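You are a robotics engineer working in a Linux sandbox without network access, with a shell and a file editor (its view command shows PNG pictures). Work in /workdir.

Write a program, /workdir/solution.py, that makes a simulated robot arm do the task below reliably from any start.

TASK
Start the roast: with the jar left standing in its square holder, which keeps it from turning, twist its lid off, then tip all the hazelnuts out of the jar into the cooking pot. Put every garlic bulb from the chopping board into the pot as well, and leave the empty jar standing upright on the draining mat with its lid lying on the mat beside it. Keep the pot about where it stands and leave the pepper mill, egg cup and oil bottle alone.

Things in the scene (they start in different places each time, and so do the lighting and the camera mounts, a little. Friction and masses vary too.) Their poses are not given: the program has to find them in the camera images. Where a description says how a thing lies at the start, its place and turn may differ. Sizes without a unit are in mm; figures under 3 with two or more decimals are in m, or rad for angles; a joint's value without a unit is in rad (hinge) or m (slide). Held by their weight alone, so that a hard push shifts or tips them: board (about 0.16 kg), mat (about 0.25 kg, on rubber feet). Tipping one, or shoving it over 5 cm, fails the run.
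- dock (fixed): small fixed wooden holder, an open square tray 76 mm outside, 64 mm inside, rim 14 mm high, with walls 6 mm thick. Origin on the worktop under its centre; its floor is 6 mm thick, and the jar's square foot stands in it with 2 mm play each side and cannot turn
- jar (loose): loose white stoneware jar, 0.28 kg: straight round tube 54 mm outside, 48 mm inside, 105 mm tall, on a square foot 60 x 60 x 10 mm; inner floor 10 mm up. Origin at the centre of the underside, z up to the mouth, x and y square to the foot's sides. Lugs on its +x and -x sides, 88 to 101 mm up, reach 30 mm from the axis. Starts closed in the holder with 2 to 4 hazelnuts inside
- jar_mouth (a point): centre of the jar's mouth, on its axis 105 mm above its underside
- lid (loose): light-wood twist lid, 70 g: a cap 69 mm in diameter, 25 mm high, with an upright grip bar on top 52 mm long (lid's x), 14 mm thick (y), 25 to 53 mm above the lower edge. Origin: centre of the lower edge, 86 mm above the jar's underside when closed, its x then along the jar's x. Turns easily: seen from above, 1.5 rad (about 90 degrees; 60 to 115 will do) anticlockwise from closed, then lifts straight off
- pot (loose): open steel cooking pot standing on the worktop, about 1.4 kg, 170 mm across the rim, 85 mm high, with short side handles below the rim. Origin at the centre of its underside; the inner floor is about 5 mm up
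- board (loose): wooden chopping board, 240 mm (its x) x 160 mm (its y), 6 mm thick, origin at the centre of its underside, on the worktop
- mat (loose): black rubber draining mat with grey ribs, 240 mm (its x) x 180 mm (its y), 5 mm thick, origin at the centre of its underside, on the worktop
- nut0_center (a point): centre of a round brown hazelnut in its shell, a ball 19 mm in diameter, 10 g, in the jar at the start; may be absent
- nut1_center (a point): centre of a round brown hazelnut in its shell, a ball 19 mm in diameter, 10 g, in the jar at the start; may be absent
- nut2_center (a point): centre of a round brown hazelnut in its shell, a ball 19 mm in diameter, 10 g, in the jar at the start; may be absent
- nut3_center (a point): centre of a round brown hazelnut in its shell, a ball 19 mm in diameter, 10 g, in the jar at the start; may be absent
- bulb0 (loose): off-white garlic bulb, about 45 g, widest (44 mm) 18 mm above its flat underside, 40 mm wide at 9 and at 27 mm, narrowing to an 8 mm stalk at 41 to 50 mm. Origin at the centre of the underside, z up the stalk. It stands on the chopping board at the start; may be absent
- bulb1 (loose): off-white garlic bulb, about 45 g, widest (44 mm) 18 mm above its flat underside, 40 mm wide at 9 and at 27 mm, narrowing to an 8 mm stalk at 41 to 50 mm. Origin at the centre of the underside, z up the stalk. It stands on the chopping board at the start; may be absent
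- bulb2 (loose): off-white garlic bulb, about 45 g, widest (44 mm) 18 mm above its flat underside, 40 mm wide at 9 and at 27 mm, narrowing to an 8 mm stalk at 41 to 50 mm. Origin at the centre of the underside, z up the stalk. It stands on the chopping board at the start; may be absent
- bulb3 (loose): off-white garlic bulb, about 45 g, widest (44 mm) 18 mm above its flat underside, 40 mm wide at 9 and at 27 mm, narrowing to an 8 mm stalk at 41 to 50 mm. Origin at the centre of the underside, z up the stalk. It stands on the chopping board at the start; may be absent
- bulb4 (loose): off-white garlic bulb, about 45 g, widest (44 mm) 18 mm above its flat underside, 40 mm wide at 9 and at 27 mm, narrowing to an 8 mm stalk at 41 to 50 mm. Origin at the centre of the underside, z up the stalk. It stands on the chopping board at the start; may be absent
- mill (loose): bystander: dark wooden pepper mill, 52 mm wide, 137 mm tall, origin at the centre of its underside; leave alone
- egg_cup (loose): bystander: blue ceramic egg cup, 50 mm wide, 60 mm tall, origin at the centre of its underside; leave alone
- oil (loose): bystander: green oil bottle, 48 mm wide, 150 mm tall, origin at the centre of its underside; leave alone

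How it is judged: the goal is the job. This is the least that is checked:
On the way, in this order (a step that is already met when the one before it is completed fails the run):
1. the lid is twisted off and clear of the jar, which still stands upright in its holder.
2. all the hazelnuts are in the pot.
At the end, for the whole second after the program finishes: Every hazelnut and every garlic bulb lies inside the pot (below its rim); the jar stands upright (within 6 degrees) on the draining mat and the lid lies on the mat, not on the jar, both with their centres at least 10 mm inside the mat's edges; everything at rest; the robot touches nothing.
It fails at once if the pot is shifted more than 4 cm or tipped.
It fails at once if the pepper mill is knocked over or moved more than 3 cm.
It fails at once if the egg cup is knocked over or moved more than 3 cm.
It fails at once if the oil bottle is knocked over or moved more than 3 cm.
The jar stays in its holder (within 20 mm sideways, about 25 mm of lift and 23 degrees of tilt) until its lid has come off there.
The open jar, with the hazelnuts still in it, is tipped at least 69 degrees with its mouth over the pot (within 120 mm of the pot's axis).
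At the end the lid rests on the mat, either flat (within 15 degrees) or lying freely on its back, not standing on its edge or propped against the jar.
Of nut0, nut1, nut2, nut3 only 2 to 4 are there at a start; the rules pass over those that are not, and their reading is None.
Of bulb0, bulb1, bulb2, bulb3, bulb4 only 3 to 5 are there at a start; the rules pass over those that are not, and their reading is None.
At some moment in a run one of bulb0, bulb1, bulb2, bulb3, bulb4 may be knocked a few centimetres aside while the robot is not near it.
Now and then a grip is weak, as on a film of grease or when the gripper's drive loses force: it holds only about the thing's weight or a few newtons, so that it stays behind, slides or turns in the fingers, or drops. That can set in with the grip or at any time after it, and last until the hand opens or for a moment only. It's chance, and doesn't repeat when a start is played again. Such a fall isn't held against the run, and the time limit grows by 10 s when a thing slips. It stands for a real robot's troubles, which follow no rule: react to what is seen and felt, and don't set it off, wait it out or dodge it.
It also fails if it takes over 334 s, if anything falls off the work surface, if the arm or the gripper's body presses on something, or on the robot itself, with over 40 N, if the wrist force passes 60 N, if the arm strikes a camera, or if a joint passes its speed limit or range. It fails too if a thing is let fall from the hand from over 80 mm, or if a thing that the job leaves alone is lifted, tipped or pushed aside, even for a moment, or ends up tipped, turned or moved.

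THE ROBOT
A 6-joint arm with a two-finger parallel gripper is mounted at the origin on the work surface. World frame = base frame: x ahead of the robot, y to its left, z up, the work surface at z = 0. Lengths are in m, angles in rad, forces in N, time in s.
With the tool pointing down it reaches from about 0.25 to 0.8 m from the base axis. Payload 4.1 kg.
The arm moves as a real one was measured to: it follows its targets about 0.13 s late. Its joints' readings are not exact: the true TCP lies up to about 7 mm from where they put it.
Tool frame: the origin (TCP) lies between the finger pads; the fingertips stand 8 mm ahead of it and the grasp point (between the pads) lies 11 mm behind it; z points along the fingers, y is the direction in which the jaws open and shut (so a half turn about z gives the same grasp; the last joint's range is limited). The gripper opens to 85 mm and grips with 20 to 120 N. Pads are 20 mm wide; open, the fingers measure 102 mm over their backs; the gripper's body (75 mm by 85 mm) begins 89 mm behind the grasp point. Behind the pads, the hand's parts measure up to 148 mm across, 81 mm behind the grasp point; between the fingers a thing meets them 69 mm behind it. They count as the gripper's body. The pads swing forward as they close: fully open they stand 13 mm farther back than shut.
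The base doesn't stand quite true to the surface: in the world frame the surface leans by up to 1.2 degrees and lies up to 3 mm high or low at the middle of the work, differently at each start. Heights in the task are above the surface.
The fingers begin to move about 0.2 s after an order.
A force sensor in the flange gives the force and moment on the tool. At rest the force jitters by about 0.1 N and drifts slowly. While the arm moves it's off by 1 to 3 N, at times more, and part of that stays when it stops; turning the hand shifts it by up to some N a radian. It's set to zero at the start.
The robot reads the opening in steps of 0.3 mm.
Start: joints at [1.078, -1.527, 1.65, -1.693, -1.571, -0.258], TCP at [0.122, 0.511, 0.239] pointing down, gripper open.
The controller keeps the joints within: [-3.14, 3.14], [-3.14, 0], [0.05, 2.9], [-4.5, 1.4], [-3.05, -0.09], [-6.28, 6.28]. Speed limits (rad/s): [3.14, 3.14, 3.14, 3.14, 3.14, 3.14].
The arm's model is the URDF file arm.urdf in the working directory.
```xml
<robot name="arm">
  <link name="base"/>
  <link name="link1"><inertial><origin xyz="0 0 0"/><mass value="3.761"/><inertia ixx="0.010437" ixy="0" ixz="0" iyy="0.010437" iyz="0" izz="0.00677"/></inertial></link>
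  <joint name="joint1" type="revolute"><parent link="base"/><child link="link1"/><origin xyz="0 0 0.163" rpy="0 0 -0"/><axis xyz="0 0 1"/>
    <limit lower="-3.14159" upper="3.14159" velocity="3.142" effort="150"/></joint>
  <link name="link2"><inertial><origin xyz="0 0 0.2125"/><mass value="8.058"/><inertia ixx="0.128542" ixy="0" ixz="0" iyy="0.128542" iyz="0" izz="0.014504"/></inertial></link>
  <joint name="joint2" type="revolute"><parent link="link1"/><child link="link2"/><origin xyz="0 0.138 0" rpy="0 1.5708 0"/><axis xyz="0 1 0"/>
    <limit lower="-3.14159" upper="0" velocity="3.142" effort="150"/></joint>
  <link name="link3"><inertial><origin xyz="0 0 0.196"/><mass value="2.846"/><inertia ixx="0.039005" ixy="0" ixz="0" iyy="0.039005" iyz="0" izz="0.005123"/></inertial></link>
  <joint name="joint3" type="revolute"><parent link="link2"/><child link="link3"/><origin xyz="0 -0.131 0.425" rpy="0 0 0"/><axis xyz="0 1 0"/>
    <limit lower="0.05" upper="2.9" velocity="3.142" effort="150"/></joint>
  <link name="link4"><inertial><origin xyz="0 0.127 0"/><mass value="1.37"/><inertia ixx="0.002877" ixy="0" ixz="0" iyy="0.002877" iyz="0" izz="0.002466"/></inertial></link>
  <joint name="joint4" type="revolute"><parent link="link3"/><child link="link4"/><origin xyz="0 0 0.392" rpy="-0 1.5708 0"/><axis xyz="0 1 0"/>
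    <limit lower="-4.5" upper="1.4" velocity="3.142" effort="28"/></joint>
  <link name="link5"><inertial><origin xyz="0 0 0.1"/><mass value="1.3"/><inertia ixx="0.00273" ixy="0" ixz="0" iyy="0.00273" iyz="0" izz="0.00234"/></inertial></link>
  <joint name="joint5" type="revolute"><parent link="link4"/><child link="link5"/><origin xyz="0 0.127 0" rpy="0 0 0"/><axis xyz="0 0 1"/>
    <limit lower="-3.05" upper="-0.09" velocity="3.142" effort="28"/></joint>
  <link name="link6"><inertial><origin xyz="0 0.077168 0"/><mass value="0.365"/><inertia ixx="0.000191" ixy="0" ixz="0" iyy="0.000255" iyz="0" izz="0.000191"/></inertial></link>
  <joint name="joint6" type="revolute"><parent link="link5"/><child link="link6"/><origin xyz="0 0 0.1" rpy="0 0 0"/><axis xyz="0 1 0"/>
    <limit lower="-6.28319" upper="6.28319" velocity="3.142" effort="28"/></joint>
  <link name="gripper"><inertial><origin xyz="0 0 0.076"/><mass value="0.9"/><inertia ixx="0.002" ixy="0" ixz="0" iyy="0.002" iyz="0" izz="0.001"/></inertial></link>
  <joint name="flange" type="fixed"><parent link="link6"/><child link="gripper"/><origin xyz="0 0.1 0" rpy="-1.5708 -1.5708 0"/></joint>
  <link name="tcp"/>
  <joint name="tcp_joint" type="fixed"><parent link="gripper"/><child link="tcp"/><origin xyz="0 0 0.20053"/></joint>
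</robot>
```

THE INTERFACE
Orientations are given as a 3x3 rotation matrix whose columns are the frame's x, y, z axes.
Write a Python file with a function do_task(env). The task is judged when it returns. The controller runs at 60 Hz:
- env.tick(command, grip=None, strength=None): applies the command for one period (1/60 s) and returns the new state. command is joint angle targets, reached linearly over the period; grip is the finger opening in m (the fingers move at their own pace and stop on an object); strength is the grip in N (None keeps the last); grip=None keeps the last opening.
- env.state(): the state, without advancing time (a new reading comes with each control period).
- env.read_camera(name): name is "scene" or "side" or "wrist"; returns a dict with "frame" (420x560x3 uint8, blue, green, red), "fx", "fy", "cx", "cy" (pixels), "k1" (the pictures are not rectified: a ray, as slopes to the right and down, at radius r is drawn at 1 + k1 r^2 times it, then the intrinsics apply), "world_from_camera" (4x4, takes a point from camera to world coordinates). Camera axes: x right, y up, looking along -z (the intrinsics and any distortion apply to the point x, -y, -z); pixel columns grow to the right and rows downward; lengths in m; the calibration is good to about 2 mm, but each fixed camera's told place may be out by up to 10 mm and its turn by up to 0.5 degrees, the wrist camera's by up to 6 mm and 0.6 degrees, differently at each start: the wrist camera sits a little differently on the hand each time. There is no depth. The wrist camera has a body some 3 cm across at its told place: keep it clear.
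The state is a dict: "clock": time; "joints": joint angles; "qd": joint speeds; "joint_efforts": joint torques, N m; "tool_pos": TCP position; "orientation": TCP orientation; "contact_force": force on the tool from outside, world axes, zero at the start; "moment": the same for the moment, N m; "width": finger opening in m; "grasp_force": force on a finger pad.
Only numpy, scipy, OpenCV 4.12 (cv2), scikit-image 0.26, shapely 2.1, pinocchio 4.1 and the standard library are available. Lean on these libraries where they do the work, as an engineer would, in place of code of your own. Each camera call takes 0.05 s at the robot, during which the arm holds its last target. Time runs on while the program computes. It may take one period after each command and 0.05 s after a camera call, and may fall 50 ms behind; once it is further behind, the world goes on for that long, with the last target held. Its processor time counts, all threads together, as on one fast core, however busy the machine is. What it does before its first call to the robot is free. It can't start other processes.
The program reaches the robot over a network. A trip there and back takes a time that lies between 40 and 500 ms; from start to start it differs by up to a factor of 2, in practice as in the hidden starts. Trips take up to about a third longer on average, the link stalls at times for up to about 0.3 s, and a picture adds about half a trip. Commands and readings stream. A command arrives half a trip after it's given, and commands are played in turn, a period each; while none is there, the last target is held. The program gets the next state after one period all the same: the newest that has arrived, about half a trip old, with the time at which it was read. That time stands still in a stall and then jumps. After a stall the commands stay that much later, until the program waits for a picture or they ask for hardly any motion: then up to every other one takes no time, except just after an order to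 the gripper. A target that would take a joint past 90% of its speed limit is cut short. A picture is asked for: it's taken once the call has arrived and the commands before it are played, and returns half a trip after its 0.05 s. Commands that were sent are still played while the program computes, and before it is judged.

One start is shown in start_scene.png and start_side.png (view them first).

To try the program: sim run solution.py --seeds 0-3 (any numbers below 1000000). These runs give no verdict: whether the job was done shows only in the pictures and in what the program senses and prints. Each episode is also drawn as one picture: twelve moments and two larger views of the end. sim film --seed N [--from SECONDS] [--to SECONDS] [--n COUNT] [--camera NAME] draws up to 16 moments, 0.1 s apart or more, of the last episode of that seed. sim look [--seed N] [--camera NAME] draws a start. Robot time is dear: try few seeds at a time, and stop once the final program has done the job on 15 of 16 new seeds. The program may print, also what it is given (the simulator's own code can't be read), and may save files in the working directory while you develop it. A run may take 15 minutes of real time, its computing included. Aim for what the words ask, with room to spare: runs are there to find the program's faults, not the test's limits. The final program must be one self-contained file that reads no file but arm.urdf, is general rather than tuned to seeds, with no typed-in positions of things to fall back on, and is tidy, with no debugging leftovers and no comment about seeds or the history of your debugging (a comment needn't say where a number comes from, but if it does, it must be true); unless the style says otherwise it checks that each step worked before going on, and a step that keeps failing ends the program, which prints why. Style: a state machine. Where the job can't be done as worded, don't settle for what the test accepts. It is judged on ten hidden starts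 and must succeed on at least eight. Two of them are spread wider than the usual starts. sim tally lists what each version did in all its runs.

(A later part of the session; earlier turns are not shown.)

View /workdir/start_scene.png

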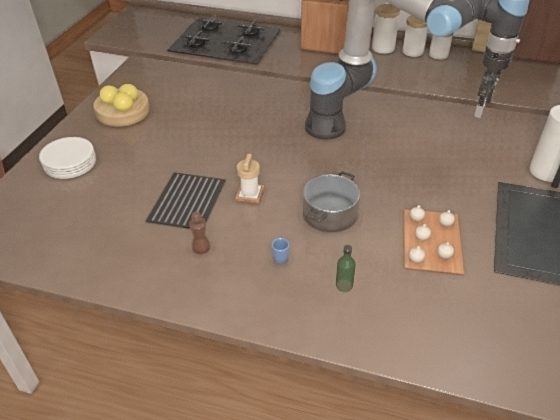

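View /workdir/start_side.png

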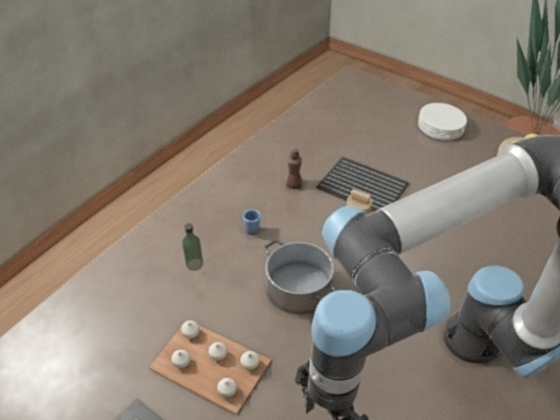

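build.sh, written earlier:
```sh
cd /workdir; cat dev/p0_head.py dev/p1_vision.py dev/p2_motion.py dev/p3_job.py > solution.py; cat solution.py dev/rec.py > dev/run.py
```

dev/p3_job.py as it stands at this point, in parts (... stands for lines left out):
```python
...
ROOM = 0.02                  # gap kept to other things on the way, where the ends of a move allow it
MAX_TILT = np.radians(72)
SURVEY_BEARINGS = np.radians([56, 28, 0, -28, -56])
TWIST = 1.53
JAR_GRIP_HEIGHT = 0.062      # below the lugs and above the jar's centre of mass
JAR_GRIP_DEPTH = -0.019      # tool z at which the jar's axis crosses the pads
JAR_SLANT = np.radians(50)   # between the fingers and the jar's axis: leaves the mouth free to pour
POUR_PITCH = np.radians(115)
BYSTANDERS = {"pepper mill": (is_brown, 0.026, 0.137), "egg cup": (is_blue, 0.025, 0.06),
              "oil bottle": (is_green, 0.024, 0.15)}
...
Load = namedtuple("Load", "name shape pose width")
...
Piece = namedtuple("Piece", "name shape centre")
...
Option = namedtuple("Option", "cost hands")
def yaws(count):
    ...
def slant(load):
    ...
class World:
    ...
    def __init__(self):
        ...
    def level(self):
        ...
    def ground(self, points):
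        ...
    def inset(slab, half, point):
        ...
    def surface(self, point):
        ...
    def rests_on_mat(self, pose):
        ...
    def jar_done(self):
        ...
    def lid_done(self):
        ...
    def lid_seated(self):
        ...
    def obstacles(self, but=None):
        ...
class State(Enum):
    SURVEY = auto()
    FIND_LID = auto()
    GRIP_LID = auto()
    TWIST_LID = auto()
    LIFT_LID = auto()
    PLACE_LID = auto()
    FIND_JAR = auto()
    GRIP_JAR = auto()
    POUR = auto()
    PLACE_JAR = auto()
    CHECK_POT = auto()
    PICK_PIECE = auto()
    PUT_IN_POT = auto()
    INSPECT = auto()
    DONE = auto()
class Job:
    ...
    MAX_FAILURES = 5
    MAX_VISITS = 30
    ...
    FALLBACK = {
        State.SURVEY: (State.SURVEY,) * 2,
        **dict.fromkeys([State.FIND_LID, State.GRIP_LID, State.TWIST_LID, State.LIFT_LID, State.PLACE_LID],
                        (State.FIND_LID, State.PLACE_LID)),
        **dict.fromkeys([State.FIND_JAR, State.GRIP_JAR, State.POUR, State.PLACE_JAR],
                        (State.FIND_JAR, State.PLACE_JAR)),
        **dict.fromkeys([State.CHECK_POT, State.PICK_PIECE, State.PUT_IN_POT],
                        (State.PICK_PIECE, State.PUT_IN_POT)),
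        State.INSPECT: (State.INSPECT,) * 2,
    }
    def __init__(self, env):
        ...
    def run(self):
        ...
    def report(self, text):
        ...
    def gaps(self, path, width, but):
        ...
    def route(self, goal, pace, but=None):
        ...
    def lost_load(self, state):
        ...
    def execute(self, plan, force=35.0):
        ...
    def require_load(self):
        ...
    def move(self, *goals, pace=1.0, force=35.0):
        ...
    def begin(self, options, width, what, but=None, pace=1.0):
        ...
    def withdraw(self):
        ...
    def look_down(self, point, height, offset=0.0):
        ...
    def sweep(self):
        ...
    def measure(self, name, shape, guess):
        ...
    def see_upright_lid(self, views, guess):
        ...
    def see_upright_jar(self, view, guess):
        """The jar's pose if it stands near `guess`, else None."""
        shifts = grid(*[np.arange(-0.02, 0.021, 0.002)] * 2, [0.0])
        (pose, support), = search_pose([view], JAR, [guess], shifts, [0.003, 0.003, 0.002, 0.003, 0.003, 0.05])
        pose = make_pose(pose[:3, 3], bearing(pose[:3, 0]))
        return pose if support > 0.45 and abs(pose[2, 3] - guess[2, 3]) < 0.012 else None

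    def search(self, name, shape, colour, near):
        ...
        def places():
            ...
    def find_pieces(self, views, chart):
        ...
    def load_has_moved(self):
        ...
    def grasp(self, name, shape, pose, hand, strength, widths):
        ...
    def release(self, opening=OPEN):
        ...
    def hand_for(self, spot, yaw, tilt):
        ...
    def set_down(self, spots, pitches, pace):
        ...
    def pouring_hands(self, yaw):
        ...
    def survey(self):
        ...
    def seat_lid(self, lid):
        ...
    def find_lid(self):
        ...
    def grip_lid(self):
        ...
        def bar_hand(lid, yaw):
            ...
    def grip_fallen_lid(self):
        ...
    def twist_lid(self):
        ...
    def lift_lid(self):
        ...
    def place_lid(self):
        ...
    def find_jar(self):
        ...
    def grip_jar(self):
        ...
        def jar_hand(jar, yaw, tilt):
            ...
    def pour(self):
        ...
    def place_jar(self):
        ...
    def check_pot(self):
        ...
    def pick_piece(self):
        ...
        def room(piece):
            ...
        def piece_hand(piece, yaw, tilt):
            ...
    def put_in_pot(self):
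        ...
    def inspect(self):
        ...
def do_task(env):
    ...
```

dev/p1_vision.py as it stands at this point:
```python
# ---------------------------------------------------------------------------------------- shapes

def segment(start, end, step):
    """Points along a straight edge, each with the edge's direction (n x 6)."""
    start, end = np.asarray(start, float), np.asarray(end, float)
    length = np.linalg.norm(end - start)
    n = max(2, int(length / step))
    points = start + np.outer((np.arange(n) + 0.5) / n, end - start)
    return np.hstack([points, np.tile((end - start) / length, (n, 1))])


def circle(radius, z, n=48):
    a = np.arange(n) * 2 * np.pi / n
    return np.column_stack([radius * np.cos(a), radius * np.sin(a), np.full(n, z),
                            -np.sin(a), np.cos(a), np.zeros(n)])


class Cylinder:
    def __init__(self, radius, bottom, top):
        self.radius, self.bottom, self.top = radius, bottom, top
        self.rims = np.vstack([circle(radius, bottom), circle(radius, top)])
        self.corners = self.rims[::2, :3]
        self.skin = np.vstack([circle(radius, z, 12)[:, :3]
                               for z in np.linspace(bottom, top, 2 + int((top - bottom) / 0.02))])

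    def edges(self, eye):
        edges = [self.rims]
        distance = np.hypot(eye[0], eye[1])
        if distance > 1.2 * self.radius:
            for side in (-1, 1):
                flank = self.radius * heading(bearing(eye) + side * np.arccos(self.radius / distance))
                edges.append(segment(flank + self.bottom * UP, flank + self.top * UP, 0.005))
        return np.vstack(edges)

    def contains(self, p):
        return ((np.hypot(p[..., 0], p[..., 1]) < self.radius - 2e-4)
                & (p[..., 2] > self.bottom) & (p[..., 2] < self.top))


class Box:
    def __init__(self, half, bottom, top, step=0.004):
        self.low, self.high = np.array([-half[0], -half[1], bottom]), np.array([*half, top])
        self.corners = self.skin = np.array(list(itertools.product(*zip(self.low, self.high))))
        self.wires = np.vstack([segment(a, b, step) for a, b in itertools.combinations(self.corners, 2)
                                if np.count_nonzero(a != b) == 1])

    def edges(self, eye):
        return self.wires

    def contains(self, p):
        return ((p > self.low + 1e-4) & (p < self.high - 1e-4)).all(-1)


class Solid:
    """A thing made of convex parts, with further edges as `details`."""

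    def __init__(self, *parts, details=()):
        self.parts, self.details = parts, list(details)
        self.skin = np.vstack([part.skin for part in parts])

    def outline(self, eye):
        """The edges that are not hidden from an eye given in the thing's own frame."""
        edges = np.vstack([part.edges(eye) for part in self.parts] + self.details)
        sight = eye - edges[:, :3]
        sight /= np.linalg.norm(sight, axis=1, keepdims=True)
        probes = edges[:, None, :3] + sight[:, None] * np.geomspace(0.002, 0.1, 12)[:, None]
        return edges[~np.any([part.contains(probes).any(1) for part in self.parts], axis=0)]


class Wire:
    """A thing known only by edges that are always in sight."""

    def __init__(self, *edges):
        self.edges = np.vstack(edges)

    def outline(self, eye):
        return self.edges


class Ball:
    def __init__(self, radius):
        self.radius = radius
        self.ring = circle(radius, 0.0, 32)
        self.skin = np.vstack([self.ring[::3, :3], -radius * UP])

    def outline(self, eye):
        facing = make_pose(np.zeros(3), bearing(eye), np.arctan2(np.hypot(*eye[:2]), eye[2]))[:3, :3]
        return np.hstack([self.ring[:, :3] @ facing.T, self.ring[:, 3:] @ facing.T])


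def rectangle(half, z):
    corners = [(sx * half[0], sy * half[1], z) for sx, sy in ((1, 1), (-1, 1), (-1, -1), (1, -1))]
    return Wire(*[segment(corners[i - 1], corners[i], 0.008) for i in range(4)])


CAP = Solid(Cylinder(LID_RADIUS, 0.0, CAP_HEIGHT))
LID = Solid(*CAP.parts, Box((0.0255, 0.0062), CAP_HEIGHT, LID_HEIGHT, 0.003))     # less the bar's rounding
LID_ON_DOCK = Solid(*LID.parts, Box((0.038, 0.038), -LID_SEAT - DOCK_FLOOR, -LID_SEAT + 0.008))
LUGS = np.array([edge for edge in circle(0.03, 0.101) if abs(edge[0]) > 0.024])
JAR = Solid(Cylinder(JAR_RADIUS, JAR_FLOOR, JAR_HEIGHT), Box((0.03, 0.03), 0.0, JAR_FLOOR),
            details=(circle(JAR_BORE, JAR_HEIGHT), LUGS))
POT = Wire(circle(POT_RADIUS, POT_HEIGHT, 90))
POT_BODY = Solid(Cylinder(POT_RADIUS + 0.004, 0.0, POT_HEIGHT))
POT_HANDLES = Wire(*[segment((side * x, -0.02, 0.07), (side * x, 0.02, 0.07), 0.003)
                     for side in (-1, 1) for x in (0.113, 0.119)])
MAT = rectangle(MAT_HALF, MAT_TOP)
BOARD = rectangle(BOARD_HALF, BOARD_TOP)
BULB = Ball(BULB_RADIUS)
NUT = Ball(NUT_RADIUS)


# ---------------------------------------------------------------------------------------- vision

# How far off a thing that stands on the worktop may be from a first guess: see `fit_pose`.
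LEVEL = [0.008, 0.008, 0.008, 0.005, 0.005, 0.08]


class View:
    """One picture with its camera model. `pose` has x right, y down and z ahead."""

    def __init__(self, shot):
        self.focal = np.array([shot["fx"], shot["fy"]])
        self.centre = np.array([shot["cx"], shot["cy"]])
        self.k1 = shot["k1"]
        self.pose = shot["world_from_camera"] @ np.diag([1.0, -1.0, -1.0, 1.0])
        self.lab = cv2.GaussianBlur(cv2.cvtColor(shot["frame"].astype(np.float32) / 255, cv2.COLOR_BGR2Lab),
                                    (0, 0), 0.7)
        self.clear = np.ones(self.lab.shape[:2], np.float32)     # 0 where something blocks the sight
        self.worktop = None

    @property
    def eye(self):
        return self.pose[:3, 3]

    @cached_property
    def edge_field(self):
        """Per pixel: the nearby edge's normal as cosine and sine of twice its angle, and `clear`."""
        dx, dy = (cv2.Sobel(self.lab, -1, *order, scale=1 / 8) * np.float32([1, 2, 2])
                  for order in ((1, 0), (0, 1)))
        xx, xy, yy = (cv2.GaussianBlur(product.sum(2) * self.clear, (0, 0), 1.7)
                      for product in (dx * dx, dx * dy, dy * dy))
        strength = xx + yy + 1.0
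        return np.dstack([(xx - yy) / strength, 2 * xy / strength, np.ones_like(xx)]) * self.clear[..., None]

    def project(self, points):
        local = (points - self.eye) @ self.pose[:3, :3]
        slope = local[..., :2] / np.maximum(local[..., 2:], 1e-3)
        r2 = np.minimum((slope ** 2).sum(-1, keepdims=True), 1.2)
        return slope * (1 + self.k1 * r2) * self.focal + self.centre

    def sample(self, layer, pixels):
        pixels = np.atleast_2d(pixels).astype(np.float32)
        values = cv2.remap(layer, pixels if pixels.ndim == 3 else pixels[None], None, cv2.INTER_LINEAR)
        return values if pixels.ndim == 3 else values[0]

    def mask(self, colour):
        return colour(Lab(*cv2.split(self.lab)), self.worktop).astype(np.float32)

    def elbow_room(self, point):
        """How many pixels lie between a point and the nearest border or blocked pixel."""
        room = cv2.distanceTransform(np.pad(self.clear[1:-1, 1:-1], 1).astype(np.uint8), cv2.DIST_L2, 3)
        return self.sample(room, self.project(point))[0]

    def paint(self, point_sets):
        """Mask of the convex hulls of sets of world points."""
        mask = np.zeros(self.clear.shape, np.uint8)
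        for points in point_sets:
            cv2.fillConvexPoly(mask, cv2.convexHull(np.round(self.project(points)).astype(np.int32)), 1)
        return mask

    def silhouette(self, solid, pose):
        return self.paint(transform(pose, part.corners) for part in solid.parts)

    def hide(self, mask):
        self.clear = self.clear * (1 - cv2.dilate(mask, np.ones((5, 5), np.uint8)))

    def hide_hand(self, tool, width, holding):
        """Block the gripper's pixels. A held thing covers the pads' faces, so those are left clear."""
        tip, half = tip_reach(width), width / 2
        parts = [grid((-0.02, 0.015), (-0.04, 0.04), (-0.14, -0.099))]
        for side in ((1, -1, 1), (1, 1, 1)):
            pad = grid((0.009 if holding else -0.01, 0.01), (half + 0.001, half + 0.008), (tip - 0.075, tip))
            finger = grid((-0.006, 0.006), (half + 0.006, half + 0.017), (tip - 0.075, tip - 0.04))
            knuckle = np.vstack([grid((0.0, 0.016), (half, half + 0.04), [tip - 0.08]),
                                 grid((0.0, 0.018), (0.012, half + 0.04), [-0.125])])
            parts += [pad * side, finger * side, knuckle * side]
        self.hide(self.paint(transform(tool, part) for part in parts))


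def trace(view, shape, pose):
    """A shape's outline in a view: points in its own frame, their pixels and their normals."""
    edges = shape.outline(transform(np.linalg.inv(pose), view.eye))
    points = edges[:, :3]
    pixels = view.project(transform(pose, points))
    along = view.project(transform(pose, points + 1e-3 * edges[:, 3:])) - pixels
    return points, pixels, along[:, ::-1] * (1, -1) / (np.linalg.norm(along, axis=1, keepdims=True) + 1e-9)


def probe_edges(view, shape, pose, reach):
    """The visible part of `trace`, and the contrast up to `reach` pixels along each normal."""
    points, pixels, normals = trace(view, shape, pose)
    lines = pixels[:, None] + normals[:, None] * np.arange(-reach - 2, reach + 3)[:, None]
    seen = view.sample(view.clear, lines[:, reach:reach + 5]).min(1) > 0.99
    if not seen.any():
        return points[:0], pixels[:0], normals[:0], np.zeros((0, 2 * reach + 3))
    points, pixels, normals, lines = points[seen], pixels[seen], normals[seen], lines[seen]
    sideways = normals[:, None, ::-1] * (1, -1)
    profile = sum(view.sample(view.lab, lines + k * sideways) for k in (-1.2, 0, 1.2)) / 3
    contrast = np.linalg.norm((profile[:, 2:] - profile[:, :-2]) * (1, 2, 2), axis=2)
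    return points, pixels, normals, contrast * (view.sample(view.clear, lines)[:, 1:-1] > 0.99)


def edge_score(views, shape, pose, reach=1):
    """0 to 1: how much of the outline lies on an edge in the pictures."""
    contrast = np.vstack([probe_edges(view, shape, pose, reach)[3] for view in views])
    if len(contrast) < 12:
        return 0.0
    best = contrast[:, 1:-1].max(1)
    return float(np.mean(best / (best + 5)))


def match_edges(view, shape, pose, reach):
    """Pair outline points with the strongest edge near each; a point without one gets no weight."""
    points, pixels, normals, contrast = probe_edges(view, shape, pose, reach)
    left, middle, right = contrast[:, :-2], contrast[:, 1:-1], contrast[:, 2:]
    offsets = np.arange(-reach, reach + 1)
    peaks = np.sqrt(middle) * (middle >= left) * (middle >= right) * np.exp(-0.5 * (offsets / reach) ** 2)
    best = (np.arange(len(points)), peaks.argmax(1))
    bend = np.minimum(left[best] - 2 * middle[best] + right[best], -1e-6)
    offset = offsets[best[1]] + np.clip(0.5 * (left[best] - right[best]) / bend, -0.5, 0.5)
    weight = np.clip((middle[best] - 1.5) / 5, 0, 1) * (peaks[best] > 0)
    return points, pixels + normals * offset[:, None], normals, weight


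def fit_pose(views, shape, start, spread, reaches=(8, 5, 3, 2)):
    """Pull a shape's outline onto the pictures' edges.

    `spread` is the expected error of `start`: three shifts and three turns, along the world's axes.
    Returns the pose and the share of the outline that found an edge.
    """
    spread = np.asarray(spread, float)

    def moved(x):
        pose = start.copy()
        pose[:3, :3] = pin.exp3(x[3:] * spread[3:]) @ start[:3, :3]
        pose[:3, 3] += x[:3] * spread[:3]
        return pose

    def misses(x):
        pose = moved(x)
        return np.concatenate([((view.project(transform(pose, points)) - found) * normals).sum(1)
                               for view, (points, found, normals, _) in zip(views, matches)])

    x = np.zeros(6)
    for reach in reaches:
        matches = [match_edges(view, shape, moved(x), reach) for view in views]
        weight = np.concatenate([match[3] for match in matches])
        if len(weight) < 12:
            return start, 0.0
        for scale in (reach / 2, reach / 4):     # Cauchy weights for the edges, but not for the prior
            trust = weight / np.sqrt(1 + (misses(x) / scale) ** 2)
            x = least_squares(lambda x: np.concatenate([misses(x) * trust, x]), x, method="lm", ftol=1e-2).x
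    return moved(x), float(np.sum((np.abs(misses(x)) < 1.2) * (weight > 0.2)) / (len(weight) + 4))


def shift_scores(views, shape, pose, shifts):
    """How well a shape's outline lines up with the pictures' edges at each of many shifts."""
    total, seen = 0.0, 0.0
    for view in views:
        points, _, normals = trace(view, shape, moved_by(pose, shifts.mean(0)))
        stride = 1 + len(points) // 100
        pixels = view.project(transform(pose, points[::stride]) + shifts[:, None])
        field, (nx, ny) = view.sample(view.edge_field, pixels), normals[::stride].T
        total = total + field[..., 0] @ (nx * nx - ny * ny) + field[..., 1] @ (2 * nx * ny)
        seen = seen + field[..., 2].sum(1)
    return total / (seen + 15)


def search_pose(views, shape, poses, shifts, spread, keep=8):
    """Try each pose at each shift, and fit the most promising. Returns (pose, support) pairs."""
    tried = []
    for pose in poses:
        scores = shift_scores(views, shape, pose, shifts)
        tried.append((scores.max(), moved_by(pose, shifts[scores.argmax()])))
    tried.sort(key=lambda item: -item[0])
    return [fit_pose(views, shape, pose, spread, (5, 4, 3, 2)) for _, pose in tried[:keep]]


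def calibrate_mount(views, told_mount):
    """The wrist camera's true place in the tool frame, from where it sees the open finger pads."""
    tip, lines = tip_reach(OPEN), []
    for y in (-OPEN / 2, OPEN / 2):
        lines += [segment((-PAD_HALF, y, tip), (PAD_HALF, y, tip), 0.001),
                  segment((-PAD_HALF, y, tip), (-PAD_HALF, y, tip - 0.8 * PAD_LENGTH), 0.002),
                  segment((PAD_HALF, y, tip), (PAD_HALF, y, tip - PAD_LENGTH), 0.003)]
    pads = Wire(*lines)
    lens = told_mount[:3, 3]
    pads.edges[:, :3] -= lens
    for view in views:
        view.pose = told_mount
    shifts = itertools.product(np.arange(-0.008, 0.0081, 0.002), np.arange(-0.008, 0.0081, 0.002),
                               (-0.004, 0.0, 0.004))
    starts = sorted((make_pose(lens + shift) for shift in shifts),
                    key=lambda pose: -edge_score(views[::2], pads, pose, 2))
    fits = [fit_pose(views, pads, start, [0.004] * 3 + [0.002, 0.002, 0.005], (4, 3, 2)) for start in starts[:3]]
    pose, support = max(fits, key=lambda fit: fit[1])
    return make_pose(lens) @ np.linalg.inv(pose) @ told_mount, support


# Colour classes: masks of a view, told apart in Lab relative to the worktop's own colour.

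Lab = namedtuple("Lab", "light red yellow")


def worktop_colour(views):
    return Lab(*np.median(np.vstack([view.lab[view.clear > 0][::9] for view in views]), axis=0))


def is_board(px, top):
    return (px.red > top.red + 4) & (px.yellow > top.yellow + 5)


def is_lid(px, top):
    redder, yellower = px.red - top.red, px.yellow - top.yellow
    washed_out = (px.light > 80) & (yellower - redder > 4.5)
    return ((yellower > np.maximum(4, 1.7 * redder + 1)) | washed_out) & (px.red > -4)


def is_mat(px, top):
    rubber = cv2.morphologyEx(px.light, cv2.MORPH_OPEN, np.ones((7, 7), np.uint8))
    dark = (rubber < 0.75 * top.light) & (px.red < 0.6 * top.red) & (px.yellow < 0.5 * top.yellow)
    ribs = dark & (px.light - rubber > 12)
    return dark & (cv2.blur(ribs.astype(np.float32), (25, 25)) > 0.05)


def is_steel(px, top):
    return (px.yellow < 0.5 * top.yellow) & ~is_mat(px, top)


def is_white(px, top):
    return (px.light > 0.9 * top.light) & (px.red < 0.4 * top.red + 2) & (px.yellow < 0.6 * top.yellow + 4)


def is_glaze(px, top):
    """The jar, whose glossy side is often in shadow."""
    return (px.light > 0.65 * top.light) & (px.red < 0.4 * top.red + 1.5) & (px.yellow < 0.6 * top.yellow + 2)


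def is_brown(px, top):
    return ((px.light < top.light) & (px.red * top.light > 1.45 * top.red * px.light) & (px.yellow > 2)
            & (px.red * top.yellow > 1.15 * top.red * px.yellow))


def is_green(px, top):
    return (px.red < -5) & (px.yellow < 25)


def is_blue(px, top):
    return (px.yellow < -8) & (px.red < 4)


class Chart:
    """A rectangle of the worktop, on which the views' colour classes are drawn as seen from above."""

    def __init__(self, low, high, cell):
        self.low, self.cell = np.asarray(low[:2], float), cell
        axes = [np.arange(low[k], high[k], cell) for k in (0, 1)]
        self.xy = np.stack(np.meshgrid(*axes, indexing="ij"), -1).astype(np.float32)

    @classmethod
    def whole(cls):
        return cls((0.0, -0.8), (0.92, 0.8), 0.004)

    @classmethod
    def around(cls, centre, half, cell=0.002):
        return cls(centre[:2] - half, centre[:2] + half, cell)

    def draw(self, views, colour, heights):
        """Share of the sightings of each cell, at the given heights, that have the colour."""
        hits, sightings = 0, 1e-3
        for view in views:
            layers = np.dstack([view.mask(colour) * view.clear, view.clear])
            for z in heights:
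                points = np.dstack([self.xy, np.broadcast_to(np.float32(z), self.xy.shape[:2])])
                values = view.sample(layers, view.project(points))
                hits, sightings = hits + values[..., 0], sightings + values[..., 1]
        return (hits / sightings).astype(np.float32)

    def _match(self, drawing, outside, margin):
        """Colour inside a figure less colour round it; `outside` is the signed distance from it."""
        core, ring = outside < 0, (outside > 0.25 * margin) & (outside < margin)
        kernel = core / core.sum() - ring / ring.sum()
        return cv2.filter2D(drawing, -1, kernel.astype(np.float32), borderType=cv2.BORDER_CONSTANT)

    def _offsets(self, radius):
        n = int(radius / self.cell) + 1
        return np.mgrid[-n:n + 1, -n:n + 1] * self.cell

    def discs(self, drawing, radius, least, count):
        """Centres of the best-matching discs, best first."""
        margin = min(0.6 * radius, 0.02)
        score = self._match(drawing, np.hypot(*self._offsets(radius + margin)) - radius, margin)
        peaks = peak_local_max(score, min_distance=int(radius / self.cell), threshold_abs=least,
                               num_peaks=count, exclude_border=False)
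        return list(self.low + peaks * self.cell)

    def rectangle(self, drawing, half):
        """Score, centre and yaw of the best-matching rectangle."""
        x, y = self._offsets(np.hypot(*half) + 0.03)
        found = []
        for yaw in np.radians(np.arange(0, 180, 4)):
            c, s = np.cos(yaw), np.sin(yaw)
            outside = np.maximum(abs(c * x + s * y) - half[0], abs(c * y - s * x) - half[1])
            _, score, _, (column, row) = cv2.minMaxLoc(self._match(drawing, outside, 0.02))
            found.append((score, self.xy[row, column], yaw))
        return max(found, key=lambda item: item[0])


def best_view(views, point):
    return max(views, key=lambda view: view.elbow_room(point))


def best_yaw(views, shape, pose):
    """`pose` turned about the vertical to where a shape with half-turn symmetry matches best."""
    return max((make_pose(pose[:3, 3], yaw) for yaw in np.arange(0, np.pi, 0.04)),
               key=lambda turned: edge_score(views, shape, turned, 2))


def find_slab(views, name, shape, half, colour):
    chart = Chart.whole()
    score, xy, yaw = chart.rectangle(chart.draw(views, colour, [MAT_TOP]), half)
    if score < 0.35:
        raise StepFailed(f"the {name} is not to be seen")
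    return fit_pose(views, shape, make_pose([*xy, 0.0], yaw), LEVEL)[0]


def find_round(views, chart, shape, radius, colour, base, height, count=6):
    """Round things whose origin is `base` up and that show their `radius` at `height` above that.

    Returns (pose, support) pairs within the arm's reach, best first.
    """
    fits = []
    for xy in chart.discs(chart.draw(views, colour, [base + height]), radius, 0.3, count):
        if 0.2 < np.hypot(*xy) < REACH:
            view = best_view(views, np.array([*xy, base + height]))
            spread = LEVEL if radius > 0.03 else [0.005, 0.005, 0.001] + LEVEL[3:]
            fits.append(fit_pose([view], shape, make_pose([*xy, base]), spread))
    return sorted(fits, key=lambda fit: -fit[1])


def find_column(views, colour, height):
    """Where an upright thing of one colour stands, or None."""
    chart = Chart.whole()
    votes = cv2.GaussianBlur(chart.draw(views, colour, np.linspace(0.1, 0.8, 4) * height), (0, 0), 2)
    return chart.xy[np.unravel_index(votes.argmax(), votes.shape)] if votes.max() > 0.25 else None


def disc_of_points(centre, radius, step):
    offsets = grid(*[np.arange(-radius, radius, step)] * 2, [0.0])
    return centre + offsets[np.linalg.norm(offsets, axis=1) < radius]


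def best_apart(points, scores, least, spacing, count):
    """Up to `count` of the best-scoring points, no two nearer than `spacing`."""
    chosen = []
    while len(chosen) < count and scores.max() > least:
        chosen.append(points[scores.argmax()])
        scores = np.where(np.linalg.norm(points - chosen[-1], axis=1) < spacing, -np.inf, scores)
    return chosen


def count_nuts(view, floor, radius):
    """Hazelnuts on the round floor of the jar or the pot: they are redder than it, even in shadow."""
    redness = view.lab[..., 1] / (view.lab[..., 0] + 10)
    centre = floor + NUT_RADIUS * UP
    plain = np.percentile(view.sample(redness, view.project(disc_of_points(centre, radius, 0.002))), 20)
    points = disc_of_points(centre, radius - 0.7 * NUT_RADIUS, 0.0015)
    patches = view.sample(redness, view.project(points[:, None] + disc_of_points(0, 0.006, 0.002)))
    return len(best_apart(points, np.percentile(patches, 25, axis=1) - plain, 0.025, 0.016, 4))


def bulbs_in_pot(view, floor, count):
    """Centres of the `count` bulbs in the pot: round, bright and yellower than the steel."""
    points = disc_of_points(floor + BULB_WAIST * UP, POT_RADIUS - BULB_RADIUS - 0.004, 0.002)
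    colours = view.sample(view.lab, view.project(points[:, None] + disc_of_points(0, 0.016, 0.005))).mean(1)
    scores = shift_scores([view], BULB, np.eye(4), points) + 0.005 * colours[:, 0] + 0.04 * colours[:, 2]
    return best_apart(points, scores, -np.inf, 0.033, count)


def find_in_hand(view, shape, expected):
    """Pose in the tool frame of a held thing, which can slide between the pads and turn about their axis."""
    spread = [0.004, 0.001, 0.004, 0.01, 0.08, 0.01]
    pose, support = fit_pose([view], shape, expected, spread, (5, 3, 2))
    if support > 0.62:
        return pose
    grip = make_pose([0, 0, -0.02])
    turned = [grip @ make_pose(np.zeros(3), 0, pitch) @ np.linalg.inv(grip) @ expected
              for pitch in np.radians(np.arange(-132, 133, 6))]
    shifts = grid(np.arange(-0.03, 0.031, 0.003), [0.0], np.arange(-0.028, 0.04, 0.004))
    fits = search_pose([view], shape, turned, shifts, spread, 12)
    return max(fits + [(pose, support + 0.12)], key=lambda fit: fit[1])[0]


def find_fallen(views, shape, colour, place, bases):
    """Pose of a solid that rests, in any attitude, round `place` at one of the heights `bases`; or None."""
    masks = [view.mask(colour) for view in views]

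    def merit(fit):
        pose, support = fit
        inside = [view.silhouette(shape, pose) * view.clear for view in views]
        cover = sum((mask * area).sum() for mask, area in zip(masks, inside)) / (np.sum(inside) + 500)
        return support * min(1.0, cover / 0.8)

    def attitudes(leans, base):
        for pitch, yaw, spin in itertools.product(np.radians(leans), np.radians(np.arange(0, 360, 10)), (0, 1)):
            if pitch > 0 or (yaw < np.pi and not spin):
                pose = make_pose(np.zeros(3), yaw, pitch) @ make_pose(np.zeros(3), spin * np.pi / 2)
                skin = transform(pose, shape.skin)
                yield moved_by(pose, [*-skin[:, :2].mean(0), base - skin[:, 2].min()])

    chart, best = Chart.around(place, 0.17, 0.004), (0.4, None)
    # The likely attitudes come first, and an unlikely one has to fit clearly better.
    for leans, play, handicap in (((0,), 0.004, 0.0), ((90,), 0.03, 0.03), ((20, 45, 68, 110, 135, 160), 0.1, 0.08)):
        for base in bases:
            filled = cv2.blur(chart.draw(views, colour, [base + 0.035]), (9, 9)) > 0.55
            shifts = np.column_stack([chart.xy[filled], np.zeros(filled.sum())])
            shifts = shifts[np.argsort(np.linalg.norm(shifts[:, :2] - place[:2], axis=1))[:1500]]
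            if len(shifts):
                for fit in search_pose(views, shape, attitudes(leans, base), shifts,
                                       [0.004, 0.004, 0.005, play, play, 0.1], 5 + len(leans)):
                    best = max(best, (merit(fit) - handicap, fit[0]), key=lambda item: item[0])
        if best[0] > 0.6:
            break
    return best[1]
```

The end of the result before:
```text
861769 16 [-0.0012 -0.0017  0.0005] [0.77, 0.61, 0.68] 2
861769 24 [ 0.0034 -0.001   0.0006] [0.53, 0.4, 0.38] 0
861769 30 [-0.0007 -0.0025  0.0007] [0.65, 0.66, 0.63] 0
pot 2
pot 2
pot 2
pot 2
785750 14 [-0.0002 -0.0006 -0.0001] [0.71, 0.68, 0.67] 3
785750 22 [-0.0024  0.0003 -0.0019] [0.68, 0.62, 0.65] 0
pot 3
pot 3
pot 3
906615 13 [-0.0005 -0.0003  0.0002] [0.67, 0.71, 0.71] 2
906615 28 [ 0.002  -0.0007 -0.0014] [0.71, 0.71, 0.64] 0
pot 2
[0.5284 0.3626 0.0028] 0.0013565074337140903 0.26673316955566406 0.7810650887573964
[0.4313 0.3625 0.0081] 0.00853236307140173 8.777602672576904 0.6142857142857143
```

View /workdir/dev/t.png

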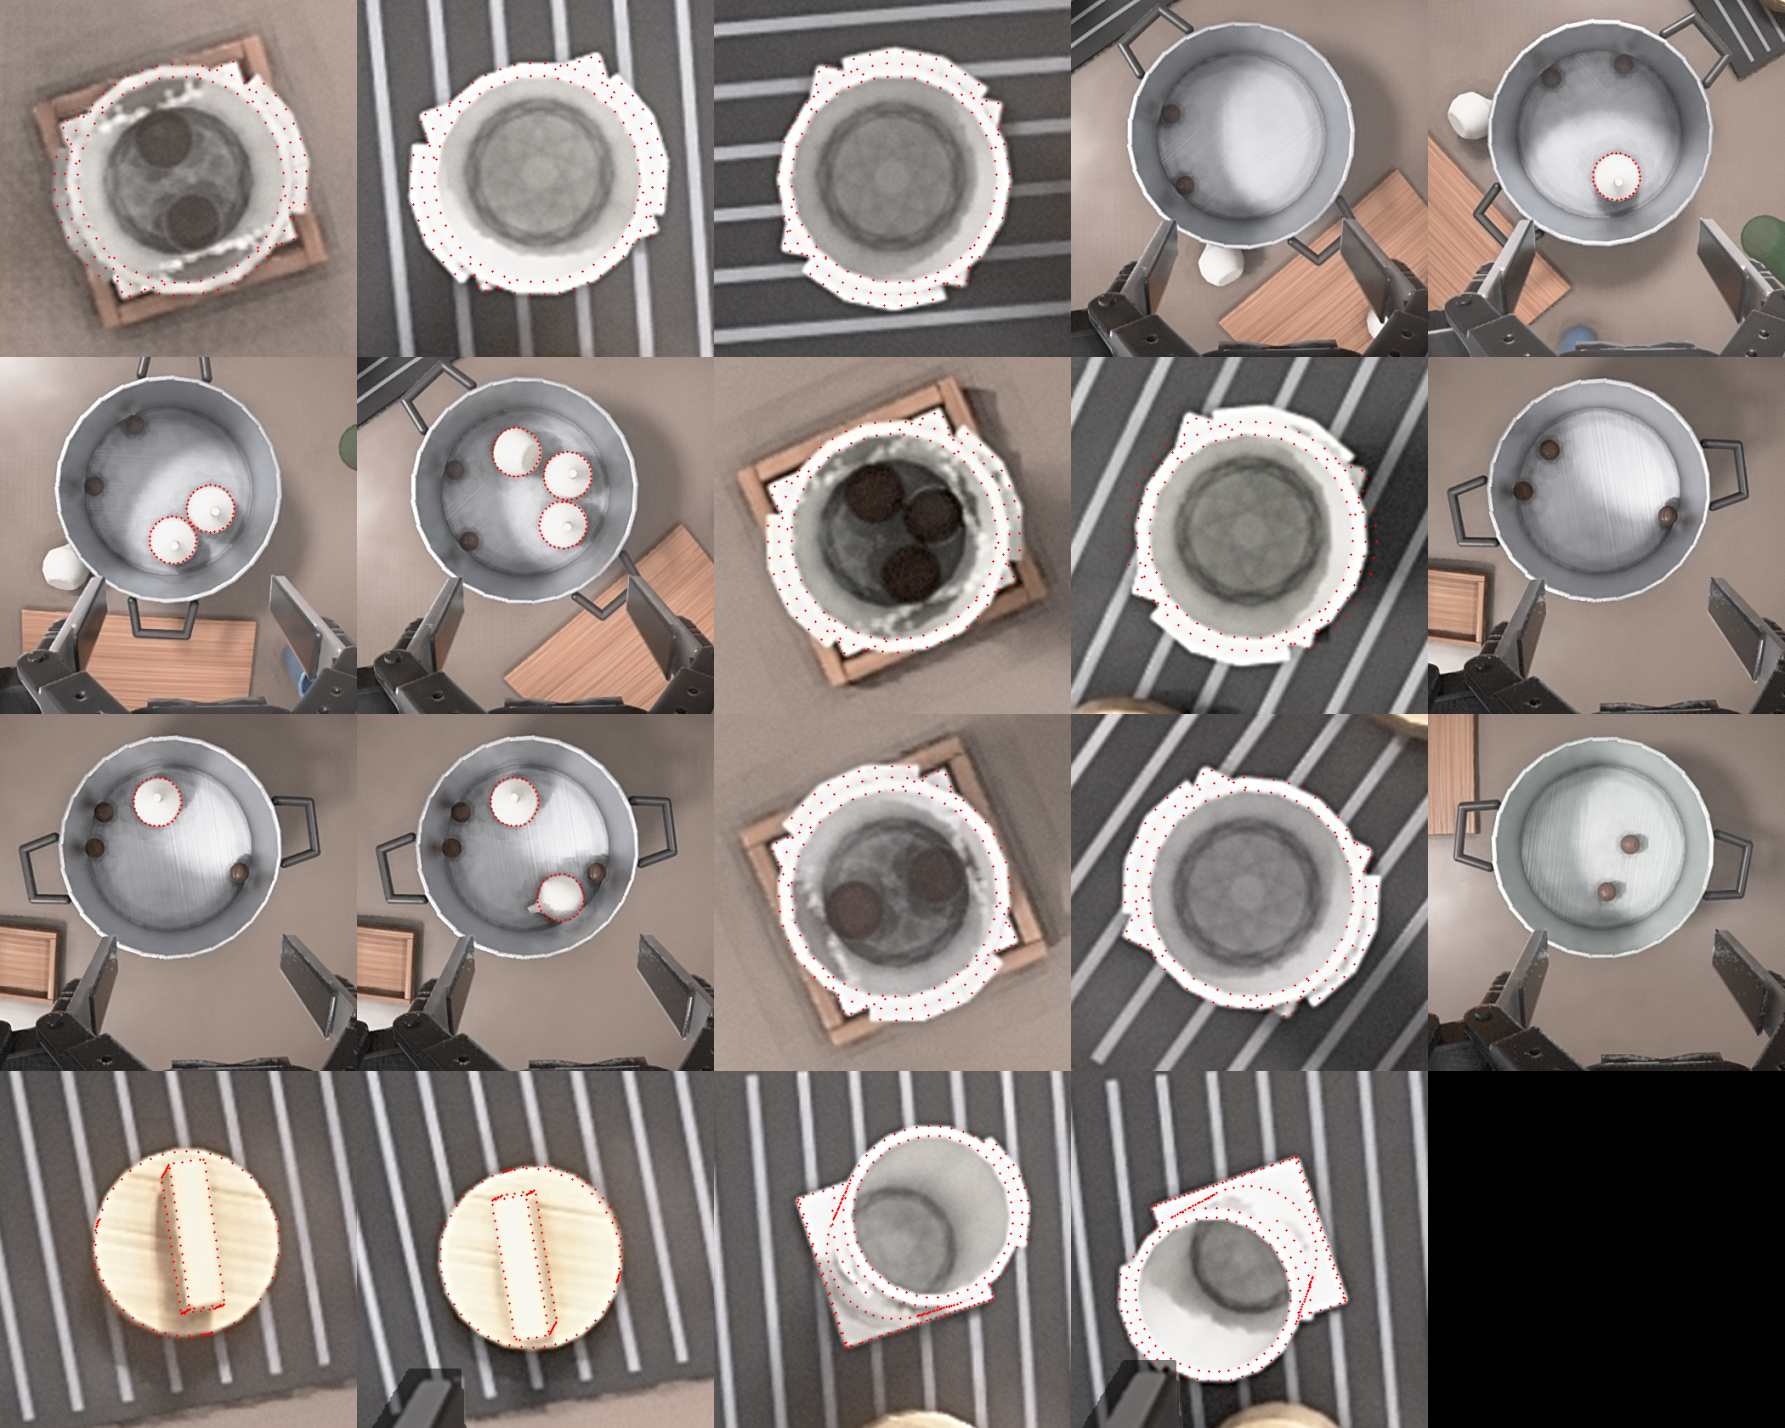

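```bash
cd /workdir; sed -i 's/if support > 0.45 and abs/if support > 0.4 and abs/' dev/p3_job.py; sed -i 's/if best\[0\] > 0.6:/if best[0] > 0.55:/' dev/p1_vision.py; sh dev/build.sh; sim run dev/run.py --seeds 2-5
```

```text
seed 2: ran (137.53 s, 5.3 s of it while the program computed)
  peaks (forces smoothed over 0.04 s; joint_speed as a share of its limit): {'wrist_N': 20.1, 'joint_speed': 0.62}
  printed:
    [ 40.1 s] 2 hazelnuts in the jar
    [ 71.8 s] found the jar, leaning 0 degrees
    [ 76.5 s] 0 hazelnuts in the jar
    [ 78.7 s] 2 hazelnuts in the pot
    [136.1 s] done
    tag 904350 survey@0 find_lid@17 grip_lid@20 twist_lid@24 lift_lid@27 place_lid@28 find_lid@37 find_jar@38 grip_jar@40 pour@45 place_jar@58 find_jar@66 check_pot@76 pick_piece@79 put_in_pot@84 check_pot@89 pick_piece@91 put_in_pot@96 check_pot@101 pick_piece@102 put_in_pot@108 check_pot@113 pick_piece@114 put_in_pot@120 check_pot@124 pick_piece@125 inspect@125
seed 3: ran (141.04 s, 2.99 s of it while the program computed)
  peaks (forces smoothed over 0.04 s; joint_speed as a share of its limit): {'wrist_N': 13.51, 'joint_speed': 0.63}
  printed:
    [ 39.1 s] 3 hazelnuts in the jar
    [ 70.6 s] 0 hazelnuts in the jar
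    [ 72.7 s] 3 hazelnuts in the pot
    [ 97.4 s] the bulb is not where it was last seen
    [139.6 s] done
    tag 728034 survey@0 find_lid@17 grip_lid@19 twist_lid@22 lift_lid@25 place_lid@27 find_lid@36 find_jar@37 grip_jar@39 pour@44 place_jar@57 find_jar@68 check_pot@71 pick_piece@73 put_in_pot@78 check_pot@82 pick_piece@84 put_in_pot@89 check_pot@94 pick_piece@95 pick_piece@97 put_in_pot@102 check_pot@107 pick_piece@108 put_in_pot@113 check_pot@118 pick_piece@119 put_in_pot@124 check_pot@128 pick_piece@130 inspect@130
seed 4: ran (111.77 s, 2.65 s of it while the program computed)
  peaks (forces smoothed over 0.04 s; joint_speed as a share of its limit): {'wrist_N': 18.61, 'joint_speed': 0.61}
  printed:
    [ 38.3 s] 2 hazelnuts in the jar
    [ 65.2 s] 0 hazelnuts in the jar
    [ 67.1 s] 2 hazelnuts in the pot
    [110.3 s] done
    tag 765386 survey@0 find_lid@17 grip_lid@20 twist_lid@23 lift_lid@26 place_lid@27 find_lid@35 find_jar@36 grip_jar@38 pour@44 place_jar@56 find_jar@63 check_pot@65 pick_piece@67 put_in_pot@72 check_pot@77 pick_piece@79 put_in_pot@84 check_pot@88 pick_piece@89 put_in_pot@94 check_pot@99 pick_piece@100 inspect@100
seed 5: ran (165.33 s, 4.15 s of it while the program computed)
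  peaks (forces smoothed over 0.04 s; joint_speed as a share of its limit): {'wrist_N': 14.82, 'joint_speed': 0.62}
  printed:
    [ 39.9 s] 3 hazelnuts in the jar
    [ 50.3 s] POUR failed: the jar turned in the fingers
    [ 61.8 s] 3 hazelnuts in the jar
    [ 92.2 s] 0 hazelnuts in the jar
    [ 94.2 s] 3 hazelnuts in the pot
    [163.8 s] done
    tag 760712 survey@0 find_lid@17 grip_lid@19 twist_lid@24 lift_lid@27 place_lid@28 find_lid@36 find_jar@38 grip_jar@40 pour@46 place_jar@50 find_jar@59 grip_jar@62 pour@68 place_jar@82 find_jar@90 check_pot@92 pick_piece@94 put_in_pot@100 check_pot@104 pick_piece@106 put_in_pot@111 check_pot@116 pick_piece@118 put_in_pot@123 check_pot@128 pick_piece@130 put_in_pot@135 check_pot@140 pick_piece@141 put_in_pot@147 check_pot@151 pick_piece@153 inspect@153
seed 2 drawn, picture: /workdir/pics/film_26_2.png
seed 3 drawn, picture: /workdir/pics/film_26_3.png
seed 4 drawn, picture: /workdir/pics/film_26_4.png
seed 5 drawn, picture: /workdir/pics/film_26_5.png
4 run
```

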